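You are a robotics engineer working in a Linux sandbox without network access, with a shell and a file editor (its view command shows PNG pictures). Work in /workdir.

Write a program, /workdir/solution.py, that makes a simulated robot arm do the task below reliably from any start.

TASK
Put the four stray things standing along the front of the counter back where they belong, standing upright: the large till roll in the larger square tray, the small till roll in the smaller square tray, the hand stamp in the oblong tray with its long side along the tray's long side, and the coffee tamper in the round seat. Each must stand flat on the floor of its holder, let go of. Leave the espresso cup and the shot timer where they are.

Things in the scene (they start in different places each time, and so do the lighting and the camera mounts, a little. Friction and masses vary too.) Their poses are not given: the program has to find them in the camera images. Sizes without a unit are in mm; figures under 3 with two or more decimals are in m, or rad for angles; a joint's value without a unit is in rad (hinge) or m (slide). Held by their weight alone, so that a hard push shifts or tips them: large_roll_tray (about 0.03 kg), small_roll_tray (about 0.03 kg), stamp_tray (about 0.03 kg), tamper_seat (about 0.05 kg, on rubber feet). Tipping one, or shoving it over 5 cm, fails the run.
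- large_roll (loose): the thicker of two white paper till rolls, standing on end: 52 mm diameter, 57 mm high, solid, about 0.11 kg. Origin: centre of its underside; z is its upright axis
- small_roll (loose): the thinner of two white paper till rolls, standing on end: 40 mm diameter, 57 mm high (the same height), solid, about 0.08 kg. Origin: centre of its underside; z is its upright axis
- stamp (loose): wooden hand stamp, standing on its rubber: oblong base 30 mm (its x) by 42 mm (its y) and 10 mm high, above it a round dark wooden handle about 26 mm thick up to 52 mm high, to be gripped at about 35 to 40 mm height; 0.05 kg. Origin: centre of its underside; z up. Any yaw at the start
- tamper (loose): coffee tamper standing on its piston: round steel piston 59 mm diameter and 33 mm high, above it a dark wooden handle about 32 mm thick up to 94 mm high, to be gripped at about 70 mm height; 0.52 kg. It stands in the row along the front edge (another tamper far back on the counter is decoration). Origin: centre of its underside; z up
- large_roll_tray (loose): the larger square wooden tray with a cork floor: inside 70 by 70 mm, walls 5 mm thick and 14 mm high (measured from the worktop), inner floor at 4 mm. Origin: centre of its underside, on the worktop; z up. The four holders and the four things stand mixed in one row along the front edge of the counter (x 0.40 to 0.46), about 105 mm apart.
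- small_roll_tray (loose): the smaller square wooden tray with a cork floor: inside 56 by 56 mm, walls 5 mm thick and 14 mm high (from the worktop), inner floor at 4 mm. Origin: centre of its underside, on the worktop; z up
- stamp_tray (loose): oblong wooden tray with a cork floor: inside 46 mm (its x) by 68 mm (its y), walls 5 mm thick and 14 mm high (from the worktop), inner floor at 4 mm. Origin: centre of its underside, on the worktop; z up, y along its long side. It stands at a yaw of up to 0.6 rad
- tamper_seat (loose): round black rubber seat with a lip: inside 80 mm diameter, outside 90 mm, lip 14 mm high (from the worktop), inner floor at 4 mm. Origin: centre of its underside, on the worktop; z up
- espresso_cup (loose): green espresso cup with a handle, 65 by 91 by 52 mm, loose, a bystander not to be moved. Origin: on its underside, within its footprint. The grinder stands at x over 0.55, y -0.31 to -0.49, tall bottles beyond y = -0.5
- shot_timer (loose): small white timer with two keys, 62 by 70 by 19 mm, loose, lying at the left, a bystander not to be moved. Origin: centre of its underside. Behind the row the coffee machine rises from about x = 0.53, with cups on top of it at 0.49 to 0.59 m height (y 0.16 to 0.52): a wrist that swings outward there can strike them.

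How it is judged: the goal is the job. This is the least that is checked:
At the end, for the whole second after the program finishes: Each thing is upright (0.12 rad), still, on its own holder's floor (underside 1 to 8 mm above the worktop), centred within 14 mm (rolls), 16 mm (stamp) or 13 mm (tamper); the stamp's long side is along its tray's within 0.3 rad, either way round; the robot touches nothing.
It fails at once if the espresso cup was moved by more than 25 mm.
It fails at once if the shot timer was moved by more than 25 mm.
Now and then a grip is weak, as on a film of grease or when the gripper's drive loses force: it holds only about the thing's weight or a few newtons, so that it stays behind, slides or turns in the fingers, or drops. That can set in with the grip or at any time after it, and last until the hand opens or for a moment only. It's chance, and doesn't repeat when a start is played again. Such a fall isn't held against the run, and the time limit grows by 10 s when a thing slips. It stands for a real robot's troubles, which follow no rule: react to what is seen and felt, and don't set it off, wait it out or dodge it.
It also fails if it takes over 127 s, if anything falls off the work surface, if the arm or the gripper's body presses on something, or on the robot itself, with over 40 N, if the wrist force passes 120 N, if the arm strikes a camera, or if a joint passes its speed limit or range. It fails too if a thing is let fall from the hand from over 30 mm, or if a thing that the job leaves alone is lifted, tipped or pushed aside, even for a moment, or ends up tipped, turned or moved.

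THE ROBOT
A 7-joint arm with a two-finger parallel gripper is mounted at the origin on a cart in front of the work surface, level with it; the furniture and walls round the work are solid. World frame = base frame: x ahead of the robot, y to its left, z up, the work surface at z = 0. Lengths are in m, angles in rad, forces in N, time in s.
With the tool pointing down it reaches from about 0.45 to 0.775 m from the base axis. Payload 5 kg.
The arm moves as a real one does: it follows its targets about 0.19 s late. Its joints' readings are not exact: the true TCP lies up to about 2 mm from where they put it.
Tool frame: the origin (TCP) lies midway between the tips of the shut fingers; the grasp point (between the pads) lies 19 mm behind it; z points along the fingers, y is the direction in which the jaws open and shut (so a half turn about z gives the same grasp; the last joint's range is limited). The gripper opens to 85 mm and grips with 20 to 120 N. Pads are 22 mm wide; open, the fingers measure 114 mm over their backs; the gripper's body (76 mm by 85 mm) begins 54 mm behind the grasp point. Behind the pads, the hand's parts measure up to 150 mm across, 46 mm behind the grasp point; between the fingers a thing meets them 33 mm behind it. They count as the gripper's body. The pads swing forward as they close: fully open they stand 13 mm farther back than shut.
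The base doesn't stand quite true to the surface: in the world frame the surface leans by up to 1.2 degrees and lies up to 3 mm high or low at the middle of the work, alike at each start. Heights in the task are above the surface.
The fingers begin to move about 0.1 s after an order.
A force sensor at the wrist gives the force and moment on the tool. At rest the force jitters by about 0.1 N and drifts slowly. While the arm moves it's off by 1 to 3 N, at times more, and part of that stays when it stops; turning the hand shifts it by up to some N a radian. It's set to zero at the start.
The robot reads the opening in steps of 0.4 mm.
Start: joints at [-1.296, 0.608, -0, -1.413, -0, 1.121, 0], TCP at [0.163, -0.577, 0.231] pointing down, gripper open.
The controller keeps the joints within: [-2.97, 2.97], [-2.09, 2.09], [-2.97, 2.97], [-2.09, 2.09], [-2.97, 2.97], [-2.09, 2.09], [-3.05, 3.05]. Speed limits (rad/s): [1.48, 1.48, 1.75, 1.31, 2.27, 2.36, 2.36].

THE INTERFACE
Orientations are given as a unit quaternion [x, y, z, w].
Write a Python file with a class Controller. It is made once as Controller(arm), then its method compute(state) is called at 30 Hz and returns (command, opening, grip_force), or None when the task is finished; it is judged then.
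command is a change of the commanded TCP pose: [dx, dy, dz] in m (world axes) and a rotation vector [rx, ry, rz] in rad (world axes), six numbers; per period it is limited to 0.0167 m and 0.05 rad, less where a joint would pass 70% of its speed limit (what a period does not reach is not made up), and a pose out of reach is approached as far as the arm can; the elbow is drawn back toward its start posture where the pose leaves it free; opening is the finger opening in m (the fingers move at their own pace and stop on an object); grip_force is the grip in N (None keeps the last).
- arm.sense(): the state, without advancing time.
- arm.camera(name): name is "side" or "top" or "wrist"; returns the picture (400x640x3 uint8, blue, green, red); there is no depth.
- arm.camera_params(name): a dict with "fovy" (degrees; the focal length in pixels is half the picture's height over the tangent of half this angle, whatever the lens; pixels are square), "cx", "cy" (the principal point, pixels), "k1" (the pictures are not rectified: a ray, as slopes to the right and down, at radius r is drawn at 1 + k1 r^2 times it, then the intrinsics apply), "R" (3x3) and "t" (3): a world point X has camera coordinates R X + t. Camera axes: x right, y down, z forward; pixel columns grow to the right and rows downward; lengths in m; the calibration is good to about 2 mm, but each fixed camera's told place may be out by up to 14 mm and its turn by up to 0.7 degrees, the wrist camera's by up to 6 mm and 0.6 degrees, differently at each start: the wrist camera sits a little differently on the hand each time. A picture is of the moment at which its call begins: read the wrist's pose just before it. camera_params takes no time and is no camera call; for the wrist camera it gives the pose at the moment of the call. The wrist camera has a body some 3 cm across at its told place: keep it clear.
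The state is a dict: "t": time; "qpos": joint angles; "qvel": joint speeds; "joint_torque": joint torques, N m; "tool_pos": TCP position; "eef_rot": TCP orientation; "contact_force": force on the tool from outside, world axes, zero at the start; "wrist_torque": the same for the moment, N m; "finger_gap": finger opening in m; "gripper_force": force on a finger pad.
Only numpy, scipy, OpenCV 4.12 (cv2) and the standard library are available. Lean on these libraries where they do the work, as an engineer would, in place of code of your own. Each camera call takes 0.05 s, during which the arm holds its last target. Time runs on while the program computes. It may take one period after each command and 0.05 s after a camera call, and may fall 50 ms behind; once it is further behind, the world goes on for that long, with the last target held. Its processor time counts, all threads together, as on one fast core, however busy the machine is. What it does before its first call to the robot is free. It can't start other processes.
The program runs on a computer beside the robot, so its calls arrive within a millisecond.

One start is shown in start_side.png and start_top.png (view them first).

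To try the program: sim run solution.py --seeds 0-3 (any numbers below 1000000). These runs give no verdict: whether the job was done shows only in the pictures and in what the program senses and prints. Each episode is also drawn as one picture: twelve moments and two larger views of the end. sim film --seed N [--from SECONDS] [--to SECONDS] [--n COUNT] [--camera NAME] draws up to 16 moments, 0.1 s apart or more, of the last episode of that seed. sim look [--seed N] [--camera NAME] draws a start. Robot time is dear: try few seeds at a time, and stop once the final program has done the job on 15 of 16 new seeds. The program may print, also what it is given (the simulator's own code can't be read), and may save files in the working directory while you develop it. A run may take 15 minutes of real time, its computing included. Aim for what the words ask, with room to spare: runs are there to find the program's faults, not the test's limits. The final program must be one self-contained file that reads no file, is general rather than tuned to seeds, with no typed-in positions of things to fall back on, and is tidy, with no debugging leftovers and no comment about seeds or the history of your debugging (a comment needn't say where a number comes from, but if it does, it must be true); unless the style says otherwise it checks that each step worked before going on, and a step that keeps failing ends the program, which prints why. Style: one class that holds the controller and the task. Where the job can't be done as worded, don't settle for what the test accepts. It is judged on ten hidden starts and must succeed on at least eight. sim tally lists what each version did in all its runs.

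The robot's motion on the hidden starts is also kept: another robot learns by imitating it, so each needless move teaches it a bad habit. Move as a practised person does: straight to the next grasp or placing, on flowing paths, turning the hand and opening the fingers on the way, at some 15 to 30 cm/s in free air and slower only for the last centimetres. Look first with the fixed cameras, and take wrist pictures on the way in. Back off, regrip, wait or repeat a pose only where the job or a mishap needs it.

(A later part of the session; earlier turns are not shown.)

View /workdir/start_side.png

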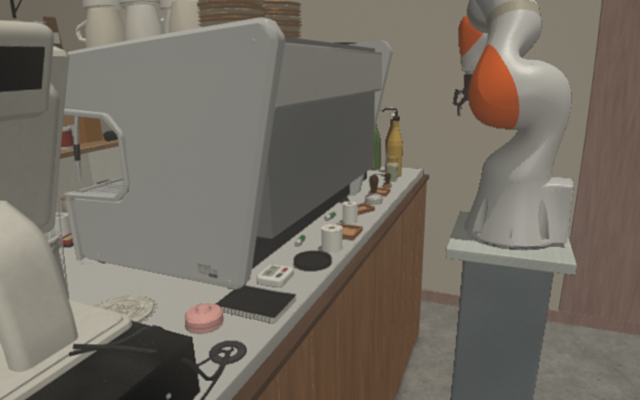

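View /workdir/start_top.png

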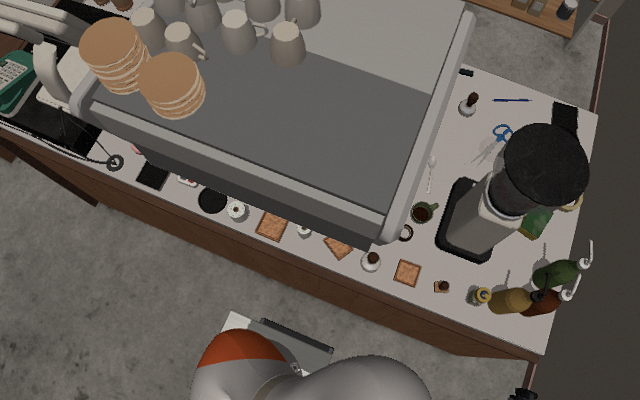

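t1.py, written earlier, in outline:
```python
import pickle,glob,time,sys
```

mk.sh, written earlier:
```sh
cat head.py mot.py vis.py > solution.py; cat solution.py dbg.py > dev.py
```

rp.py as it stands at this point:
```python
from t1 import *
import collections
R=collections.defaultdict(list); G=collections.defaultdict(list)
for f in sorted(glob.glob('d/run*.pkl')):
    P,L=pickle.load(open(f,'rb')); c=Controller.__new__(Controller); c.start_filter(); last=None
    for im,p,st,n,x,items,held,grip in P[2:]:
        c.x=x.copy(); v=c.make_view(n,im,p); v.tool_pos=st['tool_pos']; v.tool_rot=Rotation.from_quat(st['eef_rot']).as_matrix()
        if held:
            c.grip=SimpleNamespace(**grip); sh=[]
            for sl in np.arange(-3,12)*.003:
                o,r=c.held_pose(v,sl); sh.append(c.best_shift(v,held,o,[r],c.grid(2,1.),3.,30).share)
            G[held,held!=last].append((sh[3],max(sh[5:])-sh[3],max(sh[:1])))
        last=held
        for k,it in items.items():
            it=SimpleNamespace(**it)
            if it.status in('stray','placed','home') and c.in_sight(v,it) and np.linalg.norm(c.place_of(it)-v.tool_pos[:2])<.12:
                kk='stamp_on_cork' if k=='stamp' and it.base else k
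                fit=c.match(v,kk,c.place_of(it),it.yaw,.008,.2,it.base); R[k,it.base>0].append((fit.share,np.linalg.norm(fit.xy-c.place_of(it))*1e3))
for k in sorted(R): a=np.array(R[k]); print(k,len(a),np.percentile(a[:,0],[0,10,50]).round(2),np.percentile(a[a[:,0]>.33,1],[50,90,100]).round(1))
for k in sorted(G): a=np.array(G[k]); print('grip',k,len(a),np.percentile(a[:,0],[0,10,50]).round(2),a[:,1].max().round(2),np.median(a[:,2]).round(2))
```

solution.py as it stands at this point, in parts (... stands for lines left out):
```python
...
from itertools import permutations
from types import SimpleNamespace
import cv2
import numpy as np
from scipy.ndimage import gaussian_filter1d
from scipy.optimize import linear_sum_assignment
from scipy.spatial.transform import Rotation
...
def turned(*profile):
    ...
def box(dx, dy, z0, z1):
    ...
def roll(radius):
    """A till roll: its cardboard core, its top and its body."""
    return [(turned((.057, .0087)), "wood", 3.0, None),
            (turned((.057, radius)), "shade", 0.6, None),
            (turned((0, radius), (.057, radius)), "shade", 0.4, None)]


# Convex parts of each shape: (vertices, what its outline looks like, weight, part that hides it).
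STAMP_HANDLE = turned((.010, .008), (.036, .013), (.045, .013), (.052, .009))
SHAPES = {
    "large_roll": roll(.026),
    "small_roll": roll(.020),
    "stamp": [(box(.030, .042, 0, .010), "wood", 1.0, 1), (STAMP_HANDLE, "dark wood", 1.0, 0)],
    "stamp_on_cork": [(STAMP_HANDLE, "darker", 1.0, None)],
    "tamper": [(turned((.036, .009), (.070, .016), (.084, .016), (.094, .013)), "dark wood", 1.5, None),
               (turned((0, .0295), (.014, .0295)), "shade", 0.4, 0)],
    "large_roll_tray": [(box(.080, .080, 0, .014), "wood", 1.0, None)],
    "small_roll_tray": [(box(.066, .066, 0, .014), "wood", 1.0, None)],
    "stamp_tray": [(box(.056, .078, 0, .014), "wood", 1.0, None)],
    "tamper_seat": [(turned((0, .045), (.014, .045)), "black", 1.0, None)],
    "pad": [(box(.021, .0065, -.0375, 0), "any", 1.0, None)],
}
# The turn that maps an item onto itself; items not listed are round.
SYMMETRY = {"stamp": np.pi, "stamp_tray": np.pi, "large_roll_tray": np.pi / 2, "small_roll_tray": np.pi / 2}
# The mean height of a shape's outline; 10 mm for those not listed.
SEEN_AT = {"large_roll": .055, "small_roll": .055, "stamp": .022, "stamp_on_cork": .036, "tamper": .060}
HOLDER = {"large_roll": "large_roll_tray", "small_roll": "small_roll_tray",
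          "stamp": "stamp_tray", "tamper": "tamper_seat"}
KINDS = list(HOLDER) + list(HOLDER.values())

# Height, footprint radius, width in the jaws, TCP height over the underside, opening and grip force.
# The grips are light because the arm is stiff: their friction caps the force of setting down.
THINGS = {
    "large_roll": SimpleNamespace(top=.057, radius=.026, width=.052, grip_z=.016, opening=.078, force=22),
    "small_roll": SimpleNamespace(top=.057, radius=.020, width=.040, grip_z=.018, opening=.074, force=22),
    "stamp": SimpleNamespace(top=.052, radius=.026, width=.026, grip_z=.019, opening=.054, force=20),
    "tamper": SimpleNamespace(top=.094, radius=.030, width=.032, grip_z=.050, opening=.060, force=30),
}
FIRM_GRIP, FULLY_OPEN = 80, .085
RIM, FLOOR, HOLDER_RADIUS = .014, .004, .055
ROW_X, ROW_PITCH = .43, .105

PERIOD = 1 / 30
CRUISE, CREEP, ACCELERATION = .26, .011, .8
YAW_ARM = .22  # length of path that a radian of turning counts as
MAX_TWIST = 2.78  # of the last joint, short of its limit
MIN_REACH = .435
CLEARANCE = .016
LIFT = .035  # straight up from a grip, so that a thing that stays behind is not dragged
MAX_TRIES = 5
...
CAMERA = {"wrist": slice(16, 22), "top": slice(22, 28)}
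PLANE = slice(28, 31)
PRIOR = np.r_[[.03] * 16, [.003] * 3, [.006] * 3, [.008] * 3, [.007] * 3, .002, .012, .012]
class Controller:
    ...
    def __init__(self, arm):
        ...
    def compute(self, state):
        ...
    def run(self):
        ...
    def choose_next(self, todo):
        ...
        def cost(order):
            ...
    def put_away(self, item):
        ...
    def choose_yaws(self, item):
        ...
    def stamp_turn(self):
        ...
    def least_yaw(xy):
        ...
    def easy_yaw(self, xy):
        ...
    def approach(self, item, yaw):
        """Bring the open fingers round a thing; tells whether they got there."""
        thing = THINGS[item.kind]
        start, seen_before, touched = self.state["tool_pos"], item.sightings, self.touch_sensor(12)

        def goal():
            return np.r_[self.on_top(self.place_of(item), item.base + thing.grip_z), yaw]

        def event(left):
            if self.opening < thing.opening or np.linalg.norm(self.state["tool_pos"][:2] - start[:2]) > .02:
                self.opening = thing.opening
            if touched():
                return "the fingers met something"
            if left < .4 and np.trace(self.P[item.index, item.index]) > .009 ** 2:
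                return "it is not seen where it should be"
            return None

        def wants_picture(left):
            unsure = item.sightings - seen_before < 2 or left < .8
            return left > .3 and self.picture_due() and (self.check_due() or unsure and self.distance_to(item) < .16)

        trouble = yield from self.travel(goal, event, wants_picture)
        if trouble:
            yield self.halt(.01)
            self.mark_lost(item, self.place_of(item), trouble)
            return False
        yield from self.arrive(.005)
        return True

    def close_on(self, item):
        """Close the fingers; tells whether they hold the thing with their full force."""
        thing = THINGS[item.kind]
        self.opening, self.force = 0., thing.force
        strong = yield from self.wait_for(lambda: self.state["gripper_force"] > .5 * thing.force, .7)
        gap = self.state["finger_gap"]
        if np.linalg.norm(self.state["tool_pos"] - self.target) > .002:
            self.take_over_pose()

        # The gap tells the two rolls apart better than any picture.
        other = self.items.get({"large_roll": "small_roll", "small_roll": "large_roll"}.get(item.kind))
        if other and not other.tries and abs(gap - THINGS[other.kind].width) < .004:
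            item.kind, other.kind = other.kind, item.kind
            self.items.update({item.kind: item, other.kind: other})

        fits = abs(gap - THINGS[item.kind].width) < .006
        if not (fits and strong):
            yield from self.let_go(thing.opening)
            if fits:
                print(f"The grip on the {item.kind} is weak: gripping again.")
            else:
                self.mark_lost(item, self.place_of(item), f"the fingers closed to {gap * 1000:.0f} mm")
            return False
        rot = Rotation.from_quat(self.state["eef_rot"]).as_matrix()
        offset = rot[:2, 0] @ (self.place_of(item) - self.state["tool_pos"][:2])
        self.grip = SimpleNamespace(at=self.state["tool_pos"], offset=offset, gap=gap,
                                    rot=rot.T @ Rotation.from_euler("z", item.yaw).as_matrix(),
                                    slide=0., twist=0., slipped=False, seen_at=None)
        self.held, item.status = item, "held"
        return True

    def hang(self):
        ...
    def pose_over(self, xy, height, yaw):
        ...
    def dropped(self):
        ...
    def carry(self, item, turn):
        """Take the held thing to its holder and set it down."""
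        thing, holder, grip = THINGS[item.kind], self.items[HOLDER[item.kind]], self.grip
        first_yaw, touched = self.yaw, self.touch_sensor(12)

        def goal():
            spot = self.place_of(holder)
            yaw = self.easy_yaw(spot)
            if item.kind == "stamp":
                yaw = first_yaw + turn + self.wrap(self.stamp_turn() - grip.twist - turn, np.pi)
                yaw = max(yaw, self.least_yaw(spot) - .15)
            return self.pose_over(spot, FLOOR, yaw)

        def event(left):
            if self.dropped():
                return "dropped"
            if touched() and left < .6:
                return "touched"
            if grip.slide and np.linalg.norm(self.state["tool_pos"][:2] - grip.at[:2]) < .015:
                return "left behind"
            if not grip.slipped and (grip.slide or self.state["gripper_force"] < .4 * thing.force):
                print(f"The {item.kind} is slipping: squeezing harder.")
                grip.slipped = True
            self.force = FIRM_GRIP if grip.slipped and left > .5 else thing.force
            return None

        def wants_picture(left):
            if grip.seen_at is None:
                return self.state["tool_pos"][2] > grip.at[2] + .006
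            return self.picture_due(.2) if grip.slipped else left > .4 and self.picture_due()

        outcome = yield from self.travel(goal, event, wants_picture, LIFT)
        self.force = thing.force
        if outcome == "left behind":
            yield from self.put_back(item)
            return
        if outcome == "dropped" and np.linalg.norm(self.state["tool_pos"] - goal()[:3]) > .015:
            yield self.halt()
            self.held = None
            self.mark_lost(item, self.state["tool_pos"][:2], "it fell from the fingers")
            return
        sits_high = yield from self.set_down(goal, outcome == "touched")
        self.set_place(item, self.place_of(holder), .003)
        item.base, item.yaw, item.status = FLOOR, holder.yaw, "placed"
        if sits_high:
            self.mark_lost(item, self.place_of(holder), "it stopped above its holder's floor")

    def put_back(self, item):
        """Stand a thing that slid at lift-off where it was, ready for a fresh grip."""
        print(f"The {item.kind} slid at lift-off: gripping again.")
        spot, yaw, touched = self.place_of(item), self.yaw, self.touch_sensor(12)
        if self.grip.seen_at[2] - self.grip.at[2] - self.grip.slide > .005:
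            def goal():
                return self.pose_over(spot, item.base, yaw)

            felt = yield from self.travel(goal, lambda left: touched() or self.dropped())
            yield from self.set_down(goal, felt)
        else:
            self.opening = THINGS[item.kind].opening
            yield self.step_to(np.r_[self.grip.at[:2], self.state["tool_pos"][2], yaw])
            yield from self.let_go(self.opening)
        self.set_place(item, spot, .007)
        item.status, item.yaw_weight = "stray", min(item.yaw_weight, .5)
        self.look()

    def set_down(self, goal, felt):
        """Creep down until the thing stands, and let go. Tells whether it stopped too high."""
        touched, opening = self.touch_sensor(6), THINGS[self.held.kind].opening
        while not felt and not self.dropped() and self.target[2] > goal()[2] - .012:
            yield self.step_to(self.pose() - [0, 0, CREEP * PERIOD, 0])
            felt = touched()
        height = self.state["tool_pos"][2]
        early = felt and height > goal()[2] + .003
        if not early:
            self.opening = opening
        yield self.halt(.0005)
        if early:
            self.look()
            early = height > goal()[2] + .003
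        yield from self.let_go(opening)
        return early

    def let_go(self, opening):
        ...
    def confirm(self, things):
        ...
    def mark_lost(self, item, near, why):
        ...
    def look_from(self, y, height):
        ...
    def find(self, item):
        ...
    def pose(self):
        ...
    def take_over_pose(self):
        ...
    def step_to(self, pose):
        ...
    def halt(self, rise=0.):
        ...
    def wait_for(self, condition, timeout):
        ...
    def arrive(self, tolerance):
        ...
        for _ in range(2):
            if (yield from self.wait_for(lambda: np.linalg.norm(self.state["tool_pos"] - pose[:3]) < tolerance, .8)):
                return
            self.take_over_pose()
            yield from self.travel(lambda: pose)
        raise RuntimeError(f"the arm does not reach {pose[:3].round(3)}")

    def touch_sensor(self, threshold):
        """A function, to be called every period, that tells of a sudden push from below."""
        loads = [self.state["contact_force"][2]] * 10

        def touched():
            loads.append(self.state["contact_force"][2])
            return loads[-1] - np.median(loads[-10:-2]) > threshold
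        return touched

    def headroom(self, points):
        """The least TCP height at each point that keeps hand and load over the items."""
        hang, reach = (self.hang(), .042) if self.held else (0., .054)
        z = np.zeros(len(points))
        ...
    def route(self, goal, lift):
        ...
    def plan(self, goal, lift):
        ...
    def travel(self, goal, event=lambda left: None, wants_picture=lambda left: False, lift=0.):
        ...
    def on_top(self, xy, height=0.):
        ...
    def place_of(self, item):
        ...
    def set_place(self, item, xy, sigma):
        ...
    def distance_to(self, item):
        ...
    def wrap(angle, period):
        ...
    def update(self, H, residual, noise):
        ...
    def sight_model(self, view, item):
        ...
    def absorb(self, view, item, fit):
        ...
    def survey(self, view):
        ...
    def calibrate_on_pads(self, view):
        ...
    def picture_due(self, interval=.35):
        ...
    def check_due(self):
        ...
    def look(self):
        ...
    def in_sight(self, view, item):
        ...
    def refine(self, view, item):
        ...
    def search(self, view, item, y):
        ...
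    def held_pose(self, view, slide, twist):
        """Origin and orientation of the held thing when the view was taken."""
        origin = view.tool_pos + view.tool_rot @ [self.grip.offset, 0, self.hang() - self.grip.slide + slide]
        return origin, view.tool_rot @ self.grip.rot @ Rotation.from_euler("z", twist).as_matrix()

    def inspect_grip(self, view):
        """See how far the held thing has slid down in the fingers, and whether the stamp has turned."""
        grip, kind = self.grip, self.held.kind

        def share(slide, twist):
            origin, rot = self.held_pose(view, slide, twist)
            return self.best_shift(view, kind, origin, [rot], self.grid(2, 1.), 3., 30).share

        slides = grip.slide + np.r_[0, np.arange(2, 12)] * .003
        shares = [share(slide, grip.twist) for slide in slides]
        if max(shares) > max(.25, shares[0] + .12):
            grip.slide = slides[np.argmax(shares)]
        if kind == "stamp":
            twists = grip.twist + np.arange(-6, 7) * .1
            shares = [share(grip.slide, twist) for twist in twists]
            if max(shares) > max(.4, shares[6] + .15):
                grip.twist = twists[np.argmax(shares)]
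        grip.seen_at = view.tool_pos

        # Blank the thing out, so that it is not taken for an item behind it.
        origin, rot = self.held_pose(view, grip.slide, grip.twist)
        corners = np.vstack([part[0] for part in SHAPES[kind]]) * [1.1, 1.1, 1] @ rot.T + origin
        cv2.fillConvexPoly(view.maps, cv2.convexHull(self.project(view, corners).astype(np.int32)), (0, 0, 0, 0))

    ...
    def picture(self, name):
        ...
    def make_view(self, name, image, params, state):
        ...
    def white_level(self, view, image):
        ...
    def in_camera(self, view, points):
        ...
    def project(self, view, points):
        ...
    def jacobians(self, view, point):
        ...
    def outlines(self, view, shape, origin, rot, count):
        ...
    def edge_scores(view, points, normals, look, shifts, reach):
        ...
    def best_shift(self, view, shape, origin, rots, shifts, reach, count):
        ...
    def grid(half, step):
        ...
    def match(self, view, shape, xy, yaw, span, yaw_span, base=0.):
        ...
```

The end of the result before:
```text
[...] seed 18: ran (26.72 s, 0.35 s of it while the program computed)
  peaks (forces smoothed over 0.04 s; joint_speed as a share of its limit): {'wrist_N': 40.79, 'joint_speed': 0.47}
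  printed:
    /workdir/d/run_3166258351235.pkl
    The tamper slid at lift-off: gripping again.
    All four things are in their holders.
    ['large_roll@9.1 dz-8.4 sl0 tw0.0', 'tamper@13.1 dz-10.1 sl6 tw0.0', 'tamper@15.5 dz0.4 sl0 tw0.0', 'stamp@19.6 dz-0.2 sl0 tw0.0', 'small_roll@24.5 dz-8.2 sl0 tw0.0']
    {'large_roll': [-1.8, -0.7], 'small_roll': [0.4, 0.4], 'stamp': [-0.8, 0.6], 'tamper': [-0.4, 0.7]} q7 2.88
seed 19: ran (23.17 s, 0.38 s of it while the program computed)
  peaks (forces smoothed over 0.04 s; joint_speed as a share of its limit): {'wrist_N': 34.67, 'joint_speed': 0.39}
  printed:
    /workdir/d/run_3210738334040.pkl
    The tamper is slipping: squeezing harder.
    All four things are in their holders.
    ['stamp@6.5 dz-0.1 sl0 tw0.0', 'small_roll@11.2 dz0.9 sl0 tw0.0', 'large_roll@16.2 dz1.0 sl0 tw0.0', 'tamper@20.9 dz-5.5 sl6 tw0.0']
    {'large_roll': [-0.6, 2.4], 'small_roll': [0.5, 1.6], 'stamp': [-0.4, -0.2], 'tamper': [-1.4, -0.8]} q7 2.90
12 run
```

```bash
cd /workdir; python3 - <<'E'
import pickle,numpy as np
np.set_printoptions(linewidth=220,suppress=True)
for f,T in [('3033869519173',8.8),('3033869519173',19.6),('3166258351235',9.1),('3166258351235',24.5),('3166258351235',19.6)]:
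    P,L=pickle.load(open('d/run_%s.pkl'%f,'rb')); g=lambda k:np.array([l[k] for l in L],float); t=g('t'); m=(t>T-1.2)&(t<T+.2)
    print(f,T); print((g('tool_pos')[m,2]*1e3).round(1)); print(g('contact_force')[m,2].round(0)); print(g('gripper_force')[m].round(0))
E
cat > gs.py <<'E'
from t1 import *
def load():
    exec(open('solution.py').read(),globals())
load()
ims=[]
for f,T in [('3120489474159',5.7),('3143546634840',17.4),('3166258351235',13.1),('3210738334040',20.9)]:
    P,L=pickle.load(open('d/run_%s.pkl'%f,'rb')); c=Controller.__new__(Controller); c.white={}
    for i,(im,p,st,n,x,items,held,grip) in enumerate(P):
        if held and T-3<st['t']<T and grip['slide']==0 and P[i+1][7]['slide']>0 or held and T-2<st['t']<T and f[:3]!='321':
            c.x=x; c.grip=SimpleNamespace(**grip); c.held=SimpleNamespace(**items[held]); v=c.make_view(n,im,p,st)
            print(held,st['t'],st['tool_pos'][2]-grip['at'][2],np.round([c.best_shift(v,held,c.held_pose(v,s,0)[0],[c.held_pose(v,s,0)[1]],c.grid(2,1.),3.,30).share for s in np.arange(-2,8)*.003],2))
            a=cv2.resize(im,None,fx=3,fy=3); draw(c,v,a,held,*c.held_pose(v,0,0),3); ims.append(a[450:1050,720:1200])
cv2.imwrite('m.png',np.hstack(ims[:4]))
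E
sed -i "s/^exec(open('head.py').*/exec(open('solution.py').read())/" t1.py; python3 gs.py
```

View /workdir/m.png

```text
3033869519173 8.8
[53.6 49.6 46.  42.6 39.6 36.9 34.5 32.5 30.8 29.3 28.2 27.3 26.5 25.8 25.2 24.7 24.2 23.8 23.4 23.  22.6 22.2 21.8 21.4 21.  20.7 20.3 19.9 19.6 19.2 18.8 18.4 18.1 17.7 17.4 17.3 17.2 17.2 17.2 17.2 17.4 17.5]
[-2. -1. -0. -1. -1. -0. -1. -1. -1. -1. -1. -0. -1. -1. -1. -1. -1. -1. -1. -1. -0. -1. -1. -1. -1. -1. -1. -1. -1. -1. -1. -1. -1. -1. 18. 25. 27. 18.  0.  0.  0.  0.]
[22. 22. 22. 22. 22. 22. 22. 22. 22. 22. 22. 22. 22. 22. 22. 22. 22. 22. 22. 22. 22. 22. 22. 22. 22. 22. 22. 22. 22. 22. 22. 22. 22. 22. 24. 24. 24. 23.  0.  0.  0.  0.]
3033869519173 19.6
[34.4 31.9 29.7 27.8 26.1 24.7 23.6 22.7 21.9 21.3 20.7 20.2 19.7 19.3 18.8 18.5 18.1 17.7 17.3 16.9 16.6 16.2 15.8 15.5 15.1 14.7 14.4 14.  13.6 13.3 12.9 12.5 12.2 11.8 11.4 11.1 10.7 10.4 10.3 10.4 10.4 10.5]
[-2. -3. -2. -2. -1. -1. -2. -2. -2. -2. -1. -1. -1. -1.  2.  2.  2.  3.  2.  2.  2.  2.  2.  2.  2.  2.  2.  2.  2.  2.  2.  2.  2.  2.  2.  2.  2. 31. 34. 21.  0.  0.]
[21. 21. 21. 21. 21. 21. 21. 21. 21. 21. 21. 21. 21. 21. 20. 20. 20. 20. 20. 20. 20. 20. 20. 20. 20. 20. 20. 20. 20. 20. 20. 20. 20. 20. 20. 20. 20. 25. 25. 24.  0.  0.]
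3166258351235 9.1
[30.7 28.4 26.6 25.1 23.8 22.8 22.  21.3 20.7 20.2 19.7 19.2 18.8 18.4 18.  17.6 17.2 16.8 16.5 16.1 15.7 15.3 15.  14.6 14.3 13.9 13.6 13.2 12.9 12.5 12.1 11.8 11.4 11.  10.7 10.3 10.  10.  10.1 10.3 10.5]
[-2. -2. -3. -2. -1. -1. -1. -1. -1. -1. -1. -1. -1. -1. -1. -1. -1. -1. -1. -1. -1. -1.  2.  2.  3.  2.  2.  2.  2.  2.  2.  2.  2.  3.  3.  3.  2. -1. -0. -0.  0.]
[24. 24. 24. 24. 24. 24. 24. 24. 24. 24. 24. 24. 24. 24. 24. 24. 24. 24. 24. 24. 24. 24. 24. 24. 24. 24. 24. 24. 24. 24. 24. 24. 24. 24. 24. 24. 24. 24.  0.  0.  0.]
3166258351235 24.5
[34.8 32.9 31.2 29.8 28.7 27.8 27.  26.4 25.8 25.3 24.8 24.4 23.9 23.6 23.2 22.8 22.4 22.  21.7 21.3 20.9 20.6 20.2 19.8 19.5 19.1 18.7 18.4 18.  17.6 17.3 16.9 16.5 16.2 15.8 15.6 15.5 15.6 15.6 15.6 15.7 15.9]
[-2. -2. -2. -1. -1. -1. -1. -1. -0. -0. -0. -1.  2.  2.  2.  1.  1.  1.  1.  0.  1.  1.  1.  1.  2.  1.  1.  1.  1.  2.  1.  1.  1.  1. 11. 31. 35. 22. -0.  0.  0.  0.]
[12. 12. 12. 12. 12. 12. 12. 12. 12. 12. 12. 12. 12. 12. 12. 12. 12. 12. 12. 12. 12. 12. 12. 12. 12. 12. 12. 12. 12. 12. 12. 12. 12. 12. 23. 25. 25. 24.  0.  0.  0.  0.]
3166258351235 19.6
[56.5 57.6 58.3 58.8 59.2 59.2 59.1 58.9 58.6 58.2 57.5 56.6 55.3 53.5 51.5 49.1 46.5 43.8 41.2 38.7 36.4 34.3 32.4 30.7 29.4 28.3 27.4 26.6 26.  25.4 24.9 24.5 24.  23.6 23.3 23.2 23.3 23.3 23.4 23.5]
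[-1.  0. -0.  1.  0. -0. -0. -1. -0. -1. -0. -1. -1.  0.  0.  1.  0. -0. -1. -1. -1. -1. -2. -1. -2. -1. -1. -1. -1. -0. -1. -1. -1. 10. 29. 38. 31.  0. -0.  0.]
[20. 20. 20. 20. 20. 20. 20. 20. 20. 20. 20. 20. 20. 20. 20. 20. 20. 20. 20. 20. 20. 20. 20. 20. 20. 20. 20. 20. 20. 20. 20. 20. 20. 20. 22. 22. 21.  0.  0.  0.]
stamp 4.2083 0.012535851659613566 [0.03 0.16 0.32 0.5  0.52 0.47 0.33 0.26 0.22 0.11]
tamper 15.9083 0.012371747458529689 [0.   0.07 0.16 0.37 0.38 0.23 0.15 0.09 0.04 0.01]
tamper 11.6833 0.012404837210101799 [ 0.07  0.17  0.28  0.5   0.48  0.31  0.21  0.11  0.03 -0.02]
tamper 19.1583 0.03977714661749797 [ 0.12  0.16  0.3   0.49  0.43  0.25  0.14  0.06 -0.02 -0.06]
```

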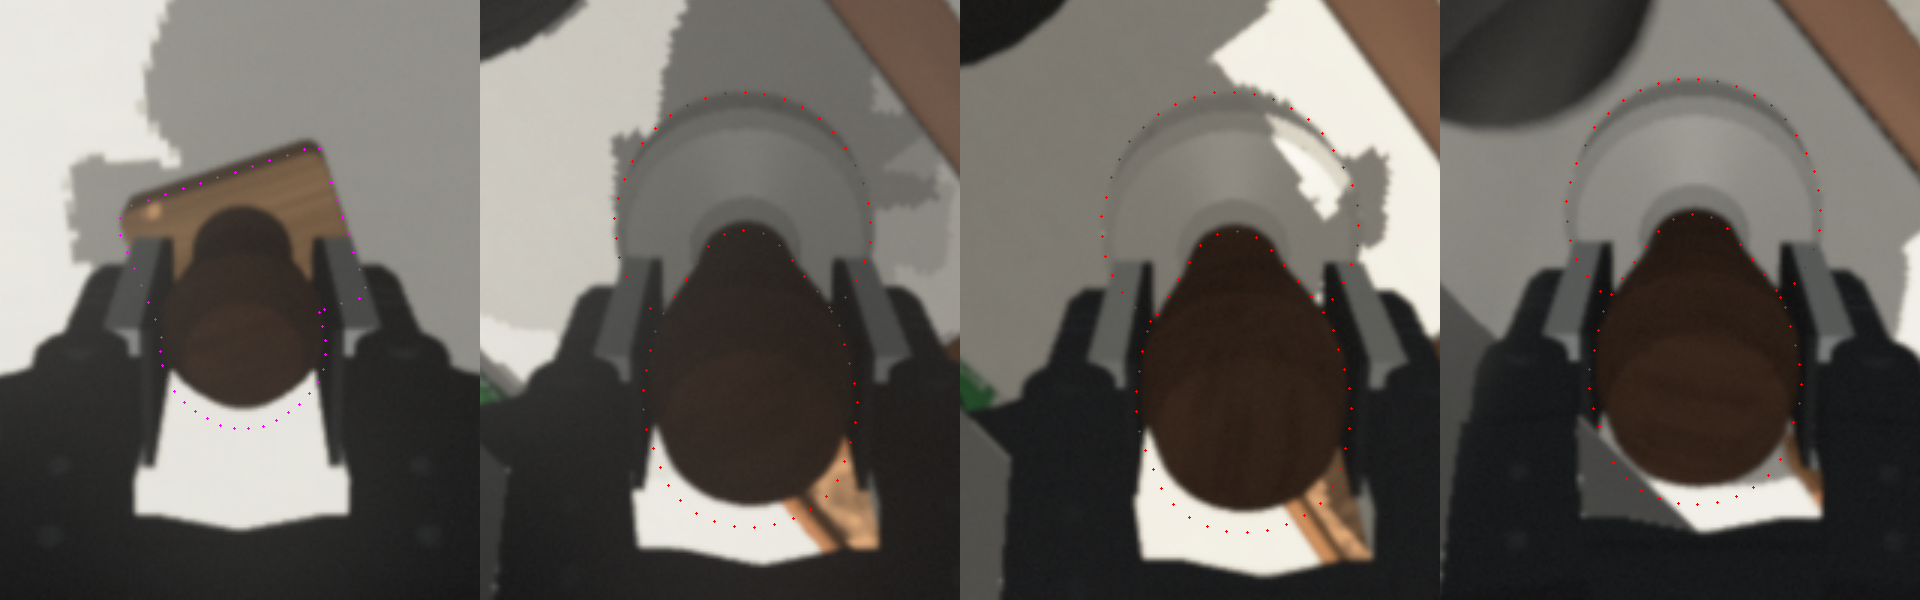

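```bash
cd /workdir; cat > fitp.py <<'E'
exec(open('solution.py').read())
import pickle,glob
from scipy.optimize import minimize
for kind in('tamper','stamp'):
    V=[]
    for f in sorted(glob.glob('d/run*.pkl')):
        P,L=pickle.load(open(f,'rb')); c=Controller.__new__(Controller); c.white={}; last=None; k=0
        for im,p,st,n,x,items,held,grip in P[2:]:
            c.x=x; v=c.make_view(n,im,p,st); it=SimpleNamespace(**items[kind])
            if held==kind and last!=kind:
                c.grip=SimpleNamespace(**grip); c.held=it; V.append((x,v,*c.held_pose(v,0,0)))
            elif it.status=='stray' and it.sightings>0 and k<3 and c.in_sight(v,it) and c.match(v,kind,c.place_of(it),it.yaw,.004,0).share>.45:
                k+=1; V.append((x,v,c.on_top(c.place_of(it)),Rotation.from_euler('z',it.yaw).as_matrix()))
            last=held
    def cost(a):
        a=a/1000; h=turned(*a.reshape(-1,2)); i=int(kind=='stamp'); SHAPES[kind][i]=(h,)+SHAPES[kind][i][1:]; s=[]
        for x,v,o,r in V: c.x=x; s.append(c.best_shift(v,kind,o,[r],c.grid(3,1.),2.5,40).share)
        return -np.mean(s)
    a0=np.array([36,9,70,16,84,16,94,13.] if kind=='tamper' else [10,8,36,13,45,13,52,9.])
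    r=minimize(cost,a0,method='Nelder-Mead',options=dict(maxfev=250,initial_simplex=np.vstack([a0,a0-np.eye(8)*1.5]))); print(kind,len(V),cost(a0),r.fun,r.x.round(1))
E
python3 fitp.py
```

```text
tamper 42 -0.4814511 -0.5789944529533386 [35.   9.2 73.2 15.6 81.9 16.1 92.3 12.8]
stamp 44 -0.5892773 -0.6521725058555603 [10.5  6.3 39.  13.2 43.5 12.7 50.6  8.1]
```

```bash
cd /workdir; python3 - <<'E'
s=open('solution.py').read()
def R(a,b):
    global s
    assert s.count(a)==1,a
    s=s.replace(a,b)
R("(.010, .008), (.036, .013), (.045, .013), (.052, .009)","(.010, .007), (.038, .013), (.044, .0128), (.0505, .008)")
R("(.036, .009), (.070, .016), (.084, .016), (.094, .013)","(.035, .009), (.073, .0156), (.082, .016), (.092, .0128)")
R("grip_z=.016","grip_z=.018"); R("grip_z=.018, opening=.074","grip_z=.020, opening=.074"); R("grip_z=.019","grip_z=.020")
R("slide=0., twist=0., slipped=False, seen_at=None)","slide=0., twist=0., slipped=False, bias=0., seen_at=[])")
R("""            if grip.seen_at is None:
                return self.state["tool_pos"][2] > grip.at[2] + .006
""","""            if len(grip.seen_at) < 2:  # once before it has moved, and once just after lift-off
                return not grip.seen_at or self.state["tool_pos"][2] > grip.at[2] + .006
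""")
R("self.grip.seen_at[2] - self","self.grip.seen_at[-1][2] - self")
R("""        slides = grip.slide + np.r_[0, np.arange(2, 12)] * .003
        shares = [share(slide, grip.twist) for slide in slides]
        if max(shares) > max(.25, shares[0] + .12):
            grip.slide = slides[np.argmax(shares)]
""","""        if grip.seen_at:
            slides = grip.slide + np.r_[0, np.arange(2, 12)] * .003
            shares = [share(slide, grip.twist) for slide in slides]
            if max(shares) > max(.25, shares[0] + .12):
                grip.slide = slides[np.argmax(shares)]
        else:  # nothing has slid yet: what seems to is the error of the estimate
            slides = np.arange(-4, 5) * .0015
            shares = np.array([share(slide, 0.) for slide in slides])
            grip.bias = slides[shares > shares.max() - .04].mean()
""")
R("grip.seen_at = view.tool_pos","grip.seen_at.append(view.tool_pos)")
R("""        origin = view.tool_pos + view.tool_rot @ [self.grip.offset, 0, self.hang() - self.grip.slide + slide]
        return origin, view.tool_rot @ self.grip.rot @ Rotation""","""        grip = self.grip
        origin = view.tool_pos + view.tool_rot @ [grip.offset, 0, self.hang() - grip.slide + grip.bias + slide]
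        return origin, view.tool_rot @ grip.rot @ Rotation""")
R("""        touched, opening = self.touch_sensor(6), THINGS[self.held.kind].opening
        while not felt and not self.dropped() and self.target[2] > goal()[2] - .012:
            yield self.step_to(self.pose() - [0, 0, CREEP * PERIOD, 0])
            felt = touched()
        height = self.state["tool_pos"][2]
        early = felt and height > goal()[2] + .003
""","""        push, opening = self.push_sensor(), THINGS[self.held.kind].opening
        height = self.state["tool_pos"][2]
        # In a weak grip the thing yields with little or no force, so the way down is limited.
        while not felt and not self.dropped() and height > goal()[2] - .006 - .003 * self.grip.slipped:
            yield self.step_to(self.pose() - [0, 0, CREEP * PERIOD, 0])
            height = self.state["tool_pos"][2]
            felt = push() > (HARD_PUSH if height > goal()[2] + .001 else LIGHT_PUSH)
            if height > self.target[2] + .02:
                raise RuntimeError("the arm does not follow down")
        early = felt and height > goal()[2] + .003
""")
R('''    def touch_sensor(self, threshold):
        """A function, to be called every period, that tells of a sudden push from below."""''','''    def push_sensor(self):
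        """A function, to be called every period, that gives the sudden rise of the force from below."""''')
R("""        def touched():
            loads.append(self.state["contact_force"][2])
            return loads[-1] - np.median(loads[-10:-2]) > threshold
        return touched""","""        def push():
            loads.append(self.state["contact_force"][2])
            return loads[-1] - np.median(loads[-10:-2])
        return push""")
s=s.replace("touched = self.state[\"tool_pos\"], item.sightings, self.touch_sensor(12)","push = self.state[\"tool_pos\"], item.sightings, self.push_sensor()")
R("first_yaw, touched = self.yaw, self.touch_sensor(12)","first_yaw, push = self.yaw, self.push_sensor()")
R("spot, yaw, touched = self.place_of(item), self.yaw, self.touch_sensor(12)","spot, yaw, push = self.place_of(item), self.yaw, self.push_sensor()")
s=s.replace("touched()","push() > HARD_PUSH")
R("FIRM_GRIP, FULLY_OPEN = 80, .085","FIRM_GRIP, FULLY_OPEN = 80, .085\nLIGHT_PUSH, HARD_PUSH = 2.5, 12  # over the force sensor's noise when creeping and when moving")
open('solution.py','w').write(s)
E
grep -n "touch" solution.py; mv d/run_* old/; sh mk.sh; sim run dev.py --seeds 20-31 | grep -v -e drawn -e printed
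```

```text
6:down by touch and confirmed by sight. A hand pose is (x, y, z, yaw), the tool pointing down.
266:                return "touched"
290:        sits_high = yield from self.set_down(goal, outcome == "touched")
seed 20: ran (28.63 s, 0.93 s of it while the program computed)
  peaks (forces smoothed over 0.04 s; joint_speed as a share of its limit): {'wrist_N': 36.12, 'joint_speed': 0.48}
    /workdir/d/run_3366071948363.pkl
    The stamp is slipping: squeezing harder.
    Looking for the stamp: it fell from the fingers.
    All four things are in their holders.
    ['large_roll@7.4 dz-1.3 sl0 tw0.0', 'stamp@15.2 dz0.4 sl0 tw0.0', 'small_roll@21.4 dz0.4 sl0 tw0.0', 'tamper@26.4 dz-0.6 sl0 tw0.0']
    {'large_roll': [0.0, -1.0], 'small_roll': [0.3, 1.1], 'stamp': [-0.5, -0.4], 'tamper': [-1.3, -0.1]} q7 2.90
seed 21: ran (25.71 s, 0.44 s of it while the program computed)
  peaks (forces smoothed over 0.04 s; joint_speed as a share of its limit): {'wrist_N': 38.96, 'joint_speed': 0.47}
    /workdir/d/run_3366065014318.pkl
    All four things are in their holders.
    ['small_roll@8.3 dz-0.7 sl0 tw0.0', 'stamp@14.0 dz-0.3 sl0 tw0.0', 'large_roll@19.4 dz-0.0 sl0 tw0.0', 'tamper@23.5 dz0.2 sl0 tw0.0']
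    {'large_roll': [0.3, 0.0], 'small_roll': [-0.6, 2.6], 'stamp': [-0.6, 0.2], 'tamper': [-1.3, 0.0]} q7 2.88
seed 22: ran (24.19 s, 0.36 s of it while the program computed)
  peaks (forces smoothed over 0.04 s; joint_speed as a share of its limit): {'wrist_N': 39.21, 'joint_speed': 0.5}
    /workdir/d/run_3366075112145.pkl
    All four things are in their holders.
    ['tamper@7.0 dz-0.9 sl0 tw0.0', 'small_roll@11.2 dz-0.4 sl0 tw0.0', 'large_roll@16.8 dz0.2 sl0 tw0.0', 'stamp@22.1 dz-0.5 sl0 tw0.0']
    {'large_roll': [-0.0, 0.2], 'small_roll': [-0.1, 0.3], 'stamp': [-0.8, 0.5], 'tamper': [0.3, -0.7]} q7 2.85
seed 23: ran (23.89 s, 0.36 s of it while the program computed)
  peaks (forces smoothed over 0.04 s; joint_speed as a share of its limit): {'wrist_N': 37.45, 'joint_speed': 0.44}
    /workdir/d/run_3366143360654.pkl
    All four things are in their holders.
    ['stamp@7.6 dz2.3 sl0 tw0.0', 'small_roll@13.7 dz-4.4 sl0 tw0.0', 'large_roll@17.7 dz-0.0 sl0 tw0.0', 'tamper@21.7 dz0.4 sl0 tw0.0']
    {'large_roll': [-0.2, 0.1], 'small_roll': [-0.4, 0.5], 'stamp': [1.5, 0.1], 'tamper': [0.4, -0.3]} q7 2.93
seed 24: ran (25.98 s, 0.33 s of it while the program computed)
  peaks (forces smoothed over 0.04 s; joint_speed as a share of its limit): {'wrist_N': 45.92, 'joint_speed': 0.49}
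    /workdir/d/run_3423607907346.pkl
    All four things are in their holders.
    ['small_roll@6.6 dz-1.2 sl0 tw0.0', 'tamper@10.6 dz0.3 sl0 tw0.0', 'stamp@16.7 dz-0.4 sl0 tw0.0', 'large_roll@23.8 dz-0.3 sl0 tw0.0']
    {'large_roll': [-0.2, 0.0], 'small_roll': [-1.6, 0.5], 'stamp': [-0.1, 0.7], 'tamper': [0.5, 0.6]} q7 2.87
seed 25: ran (26.32 s, 0.37 s of it while the program computed)
  peaks (forces smoothed over 0.04 s; joint_speed as a share of its limit): {'wrist_N': 40.73, 'joint_speed': 0.5}
    /workdir/d/run_3426482551662.pkl
    All four things are in their holders.
    ['tamper@8.1 dz0.2 sl0 tw0.0', 'small_roll@14.0 dz-0.5 sl0 tw0.0', 'stamp@19.4 dz-0.0 sl0 tw0.0', 'large_roll@24.1 dz-0.3 sl0 tw0.0']
    {'large_roll': [0.0, 0.0], 'small_roll': [0.1, 0.3], 'stamp': [0.2, -0.2], 'tamper': [-2.1, -2.5]} q7 2.89
seed 26: ran (23.78 s, 0.4 s of it while the program computed)
  peaks (forces smoothed over 0.04 s; joint_speed as a share of its limit): {'wrist_N': 46.83, 'joint_speed': 0.47}
    /workdir/d/run_3426640783405.pkl
    All four things are in their holders.
    ['stamp@7.8 dz-4.4 sl0 tw0.0', 'small_roll@11.8 dz-0.8 sl0 tw0.0', 'tamper@17.6 dz-0.2 sl0 tw0.0', 'large_roll@21.6 dz-0.1 sl0 tw0.0']
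    {'large_roll': [0.8, 0.4], 'small_roll': [-0.3, -0.2], 'stamp': [-3.3, 0.3], 'tamper': [-3.2, 0.3]} q7 2.85
seed 27: ran (24.3 s, 0.42 s of it while the program computed)
  peaks (forces smoothed over 0.04 s; joint_speed as a share of its limit): {'wrist_N': 45.99, 'joint_speed': 0.47}
    /workdir/d/run_3452710559281.pkl
    The tamper slid at lift-off: gripping again.
    All four things are in their holders.
    ['stamp@8.6 dz-0.4 sl0 tw0.0', 'large_roll@12.7 dz-0.3 sl0 tw0.0', 'tamper@15.3 dz7.3 sl9 tw0.0', 'tamper@18.1 dz0.3 sl0 tw0.0', 'small_roll@22.1 dz-0.3 sl0 tw0.0']
    {'large_roll': [-0.2, 0.1], 'small_roll': [-0.0, 0.3], 'stamp': [-1.8, -0.6], 'tamper': [-0.5, 0.9]} q7 2.78
seed 28: ran (24.67 s, 0.33 s of it while the program computed)
  peaks (forces smoothed over 0.04 s; joint_speed as a share of its limit): {'wrist_N': 38.04, 'joint_speed': 0.48}
    /workdir/d/run_3493724754517.pkl
    The stamp is slipping: squeezing harder.
    All four things are in their holders.
    ['tamper@7.8 dz-0.5 sl0 tw0.0', 'small_roll@12.0 dz-0.3 sl0 tw0.0', 'large_roll@16.8 dz0.1 sl0 tw0.0', 'stamp@22.5 dz-4.7 sl0 tw0.0']
    {'large_roll': [0.4, 0.2], 'small_roll': [-0.1, 0.3], 'stamp': [-0.9, -0.4], 'tamper': [0.1, 0.5]} q7 2.87
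seed 29: ran (21.82 s, 0.38 s of it while the program computed)
  peaks (forces smoothed over 0.04 s; joint_speed as a share of its limit): {'wrist_N': 40.8, 'joint_speed': 0.47}
    /workdir/d/run_3495296479381.pkl
    All four things are in their holders.
    ['large_roll@5.7 dz-0.9 sl0 tw0.0', 'tamper@10.4 dz1.2 sl0 tw0.0', 'small_roll@15.5 dz-0.1 sl0 tw0.0', 'stamp@19.7 dz-0.1 sl0 tw0.0']
    {'large_roll': [-1.0, 1.7], 'small_roll': [-0.3, 0.4], 'stamp': [-1.3, -0.9], 'tamper': [0.4, 1.2]} q7 2.89
seed 30: ran (23.97 s, 0.33 s of it while the program computed)
  peaks (forces smoothed over 0.04 s; joint_speed as a share of its limit): {'wrist_N': 43.99, 'joint_speed': 0.5}
    /workdir/d/run_3497493705253.pkl
    All four things are in their holders.
    ['tamper@5.6 dz-1.3 sl0 tw0.0', 'small_roll@10.7 dz-1.2 sl0 tw0.0', 'large_roll@15.5 dz1.8 sl0 tw0.0', 'stamp@21.8 dz-1.3 sl0 tw0.0']
    {'large_roll': [0.9, 1.0], 'small_roll': [-1.6, 0.8], 'stamp': [-2.2, -1.5], 'tamper': [-1.7, 0.7]} q7 2.89
seed 31: ran (26.01 s, 0.34 s of it while the program computed)
  peaks (forces smoothed over 0.04 s; joint_speed as a share of its limit): {'wrist_N': 48.14, 'joint_speed': 0.45}
    /workdir/d/run_3525058494159.pkl
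    All four things are in their holders.
    ['stamp@8.1 dz-1.3 sl0 tw0.0', 'large_roll@14.0 dz0.1 sl0 tw0.0', 'tamper@19.7 dz-0.1 sl0 tw0.0', 'small_roll@23.8 dz-0.3 sl0 tw0.0']
    {'large_roll': [0.3, 0.1], 'small_roll': [-0.0, 0.4], 'stamp': [-0.4, -0.1], 'tamper': [0.0, -0.1]} q7 2.88
12 run
```

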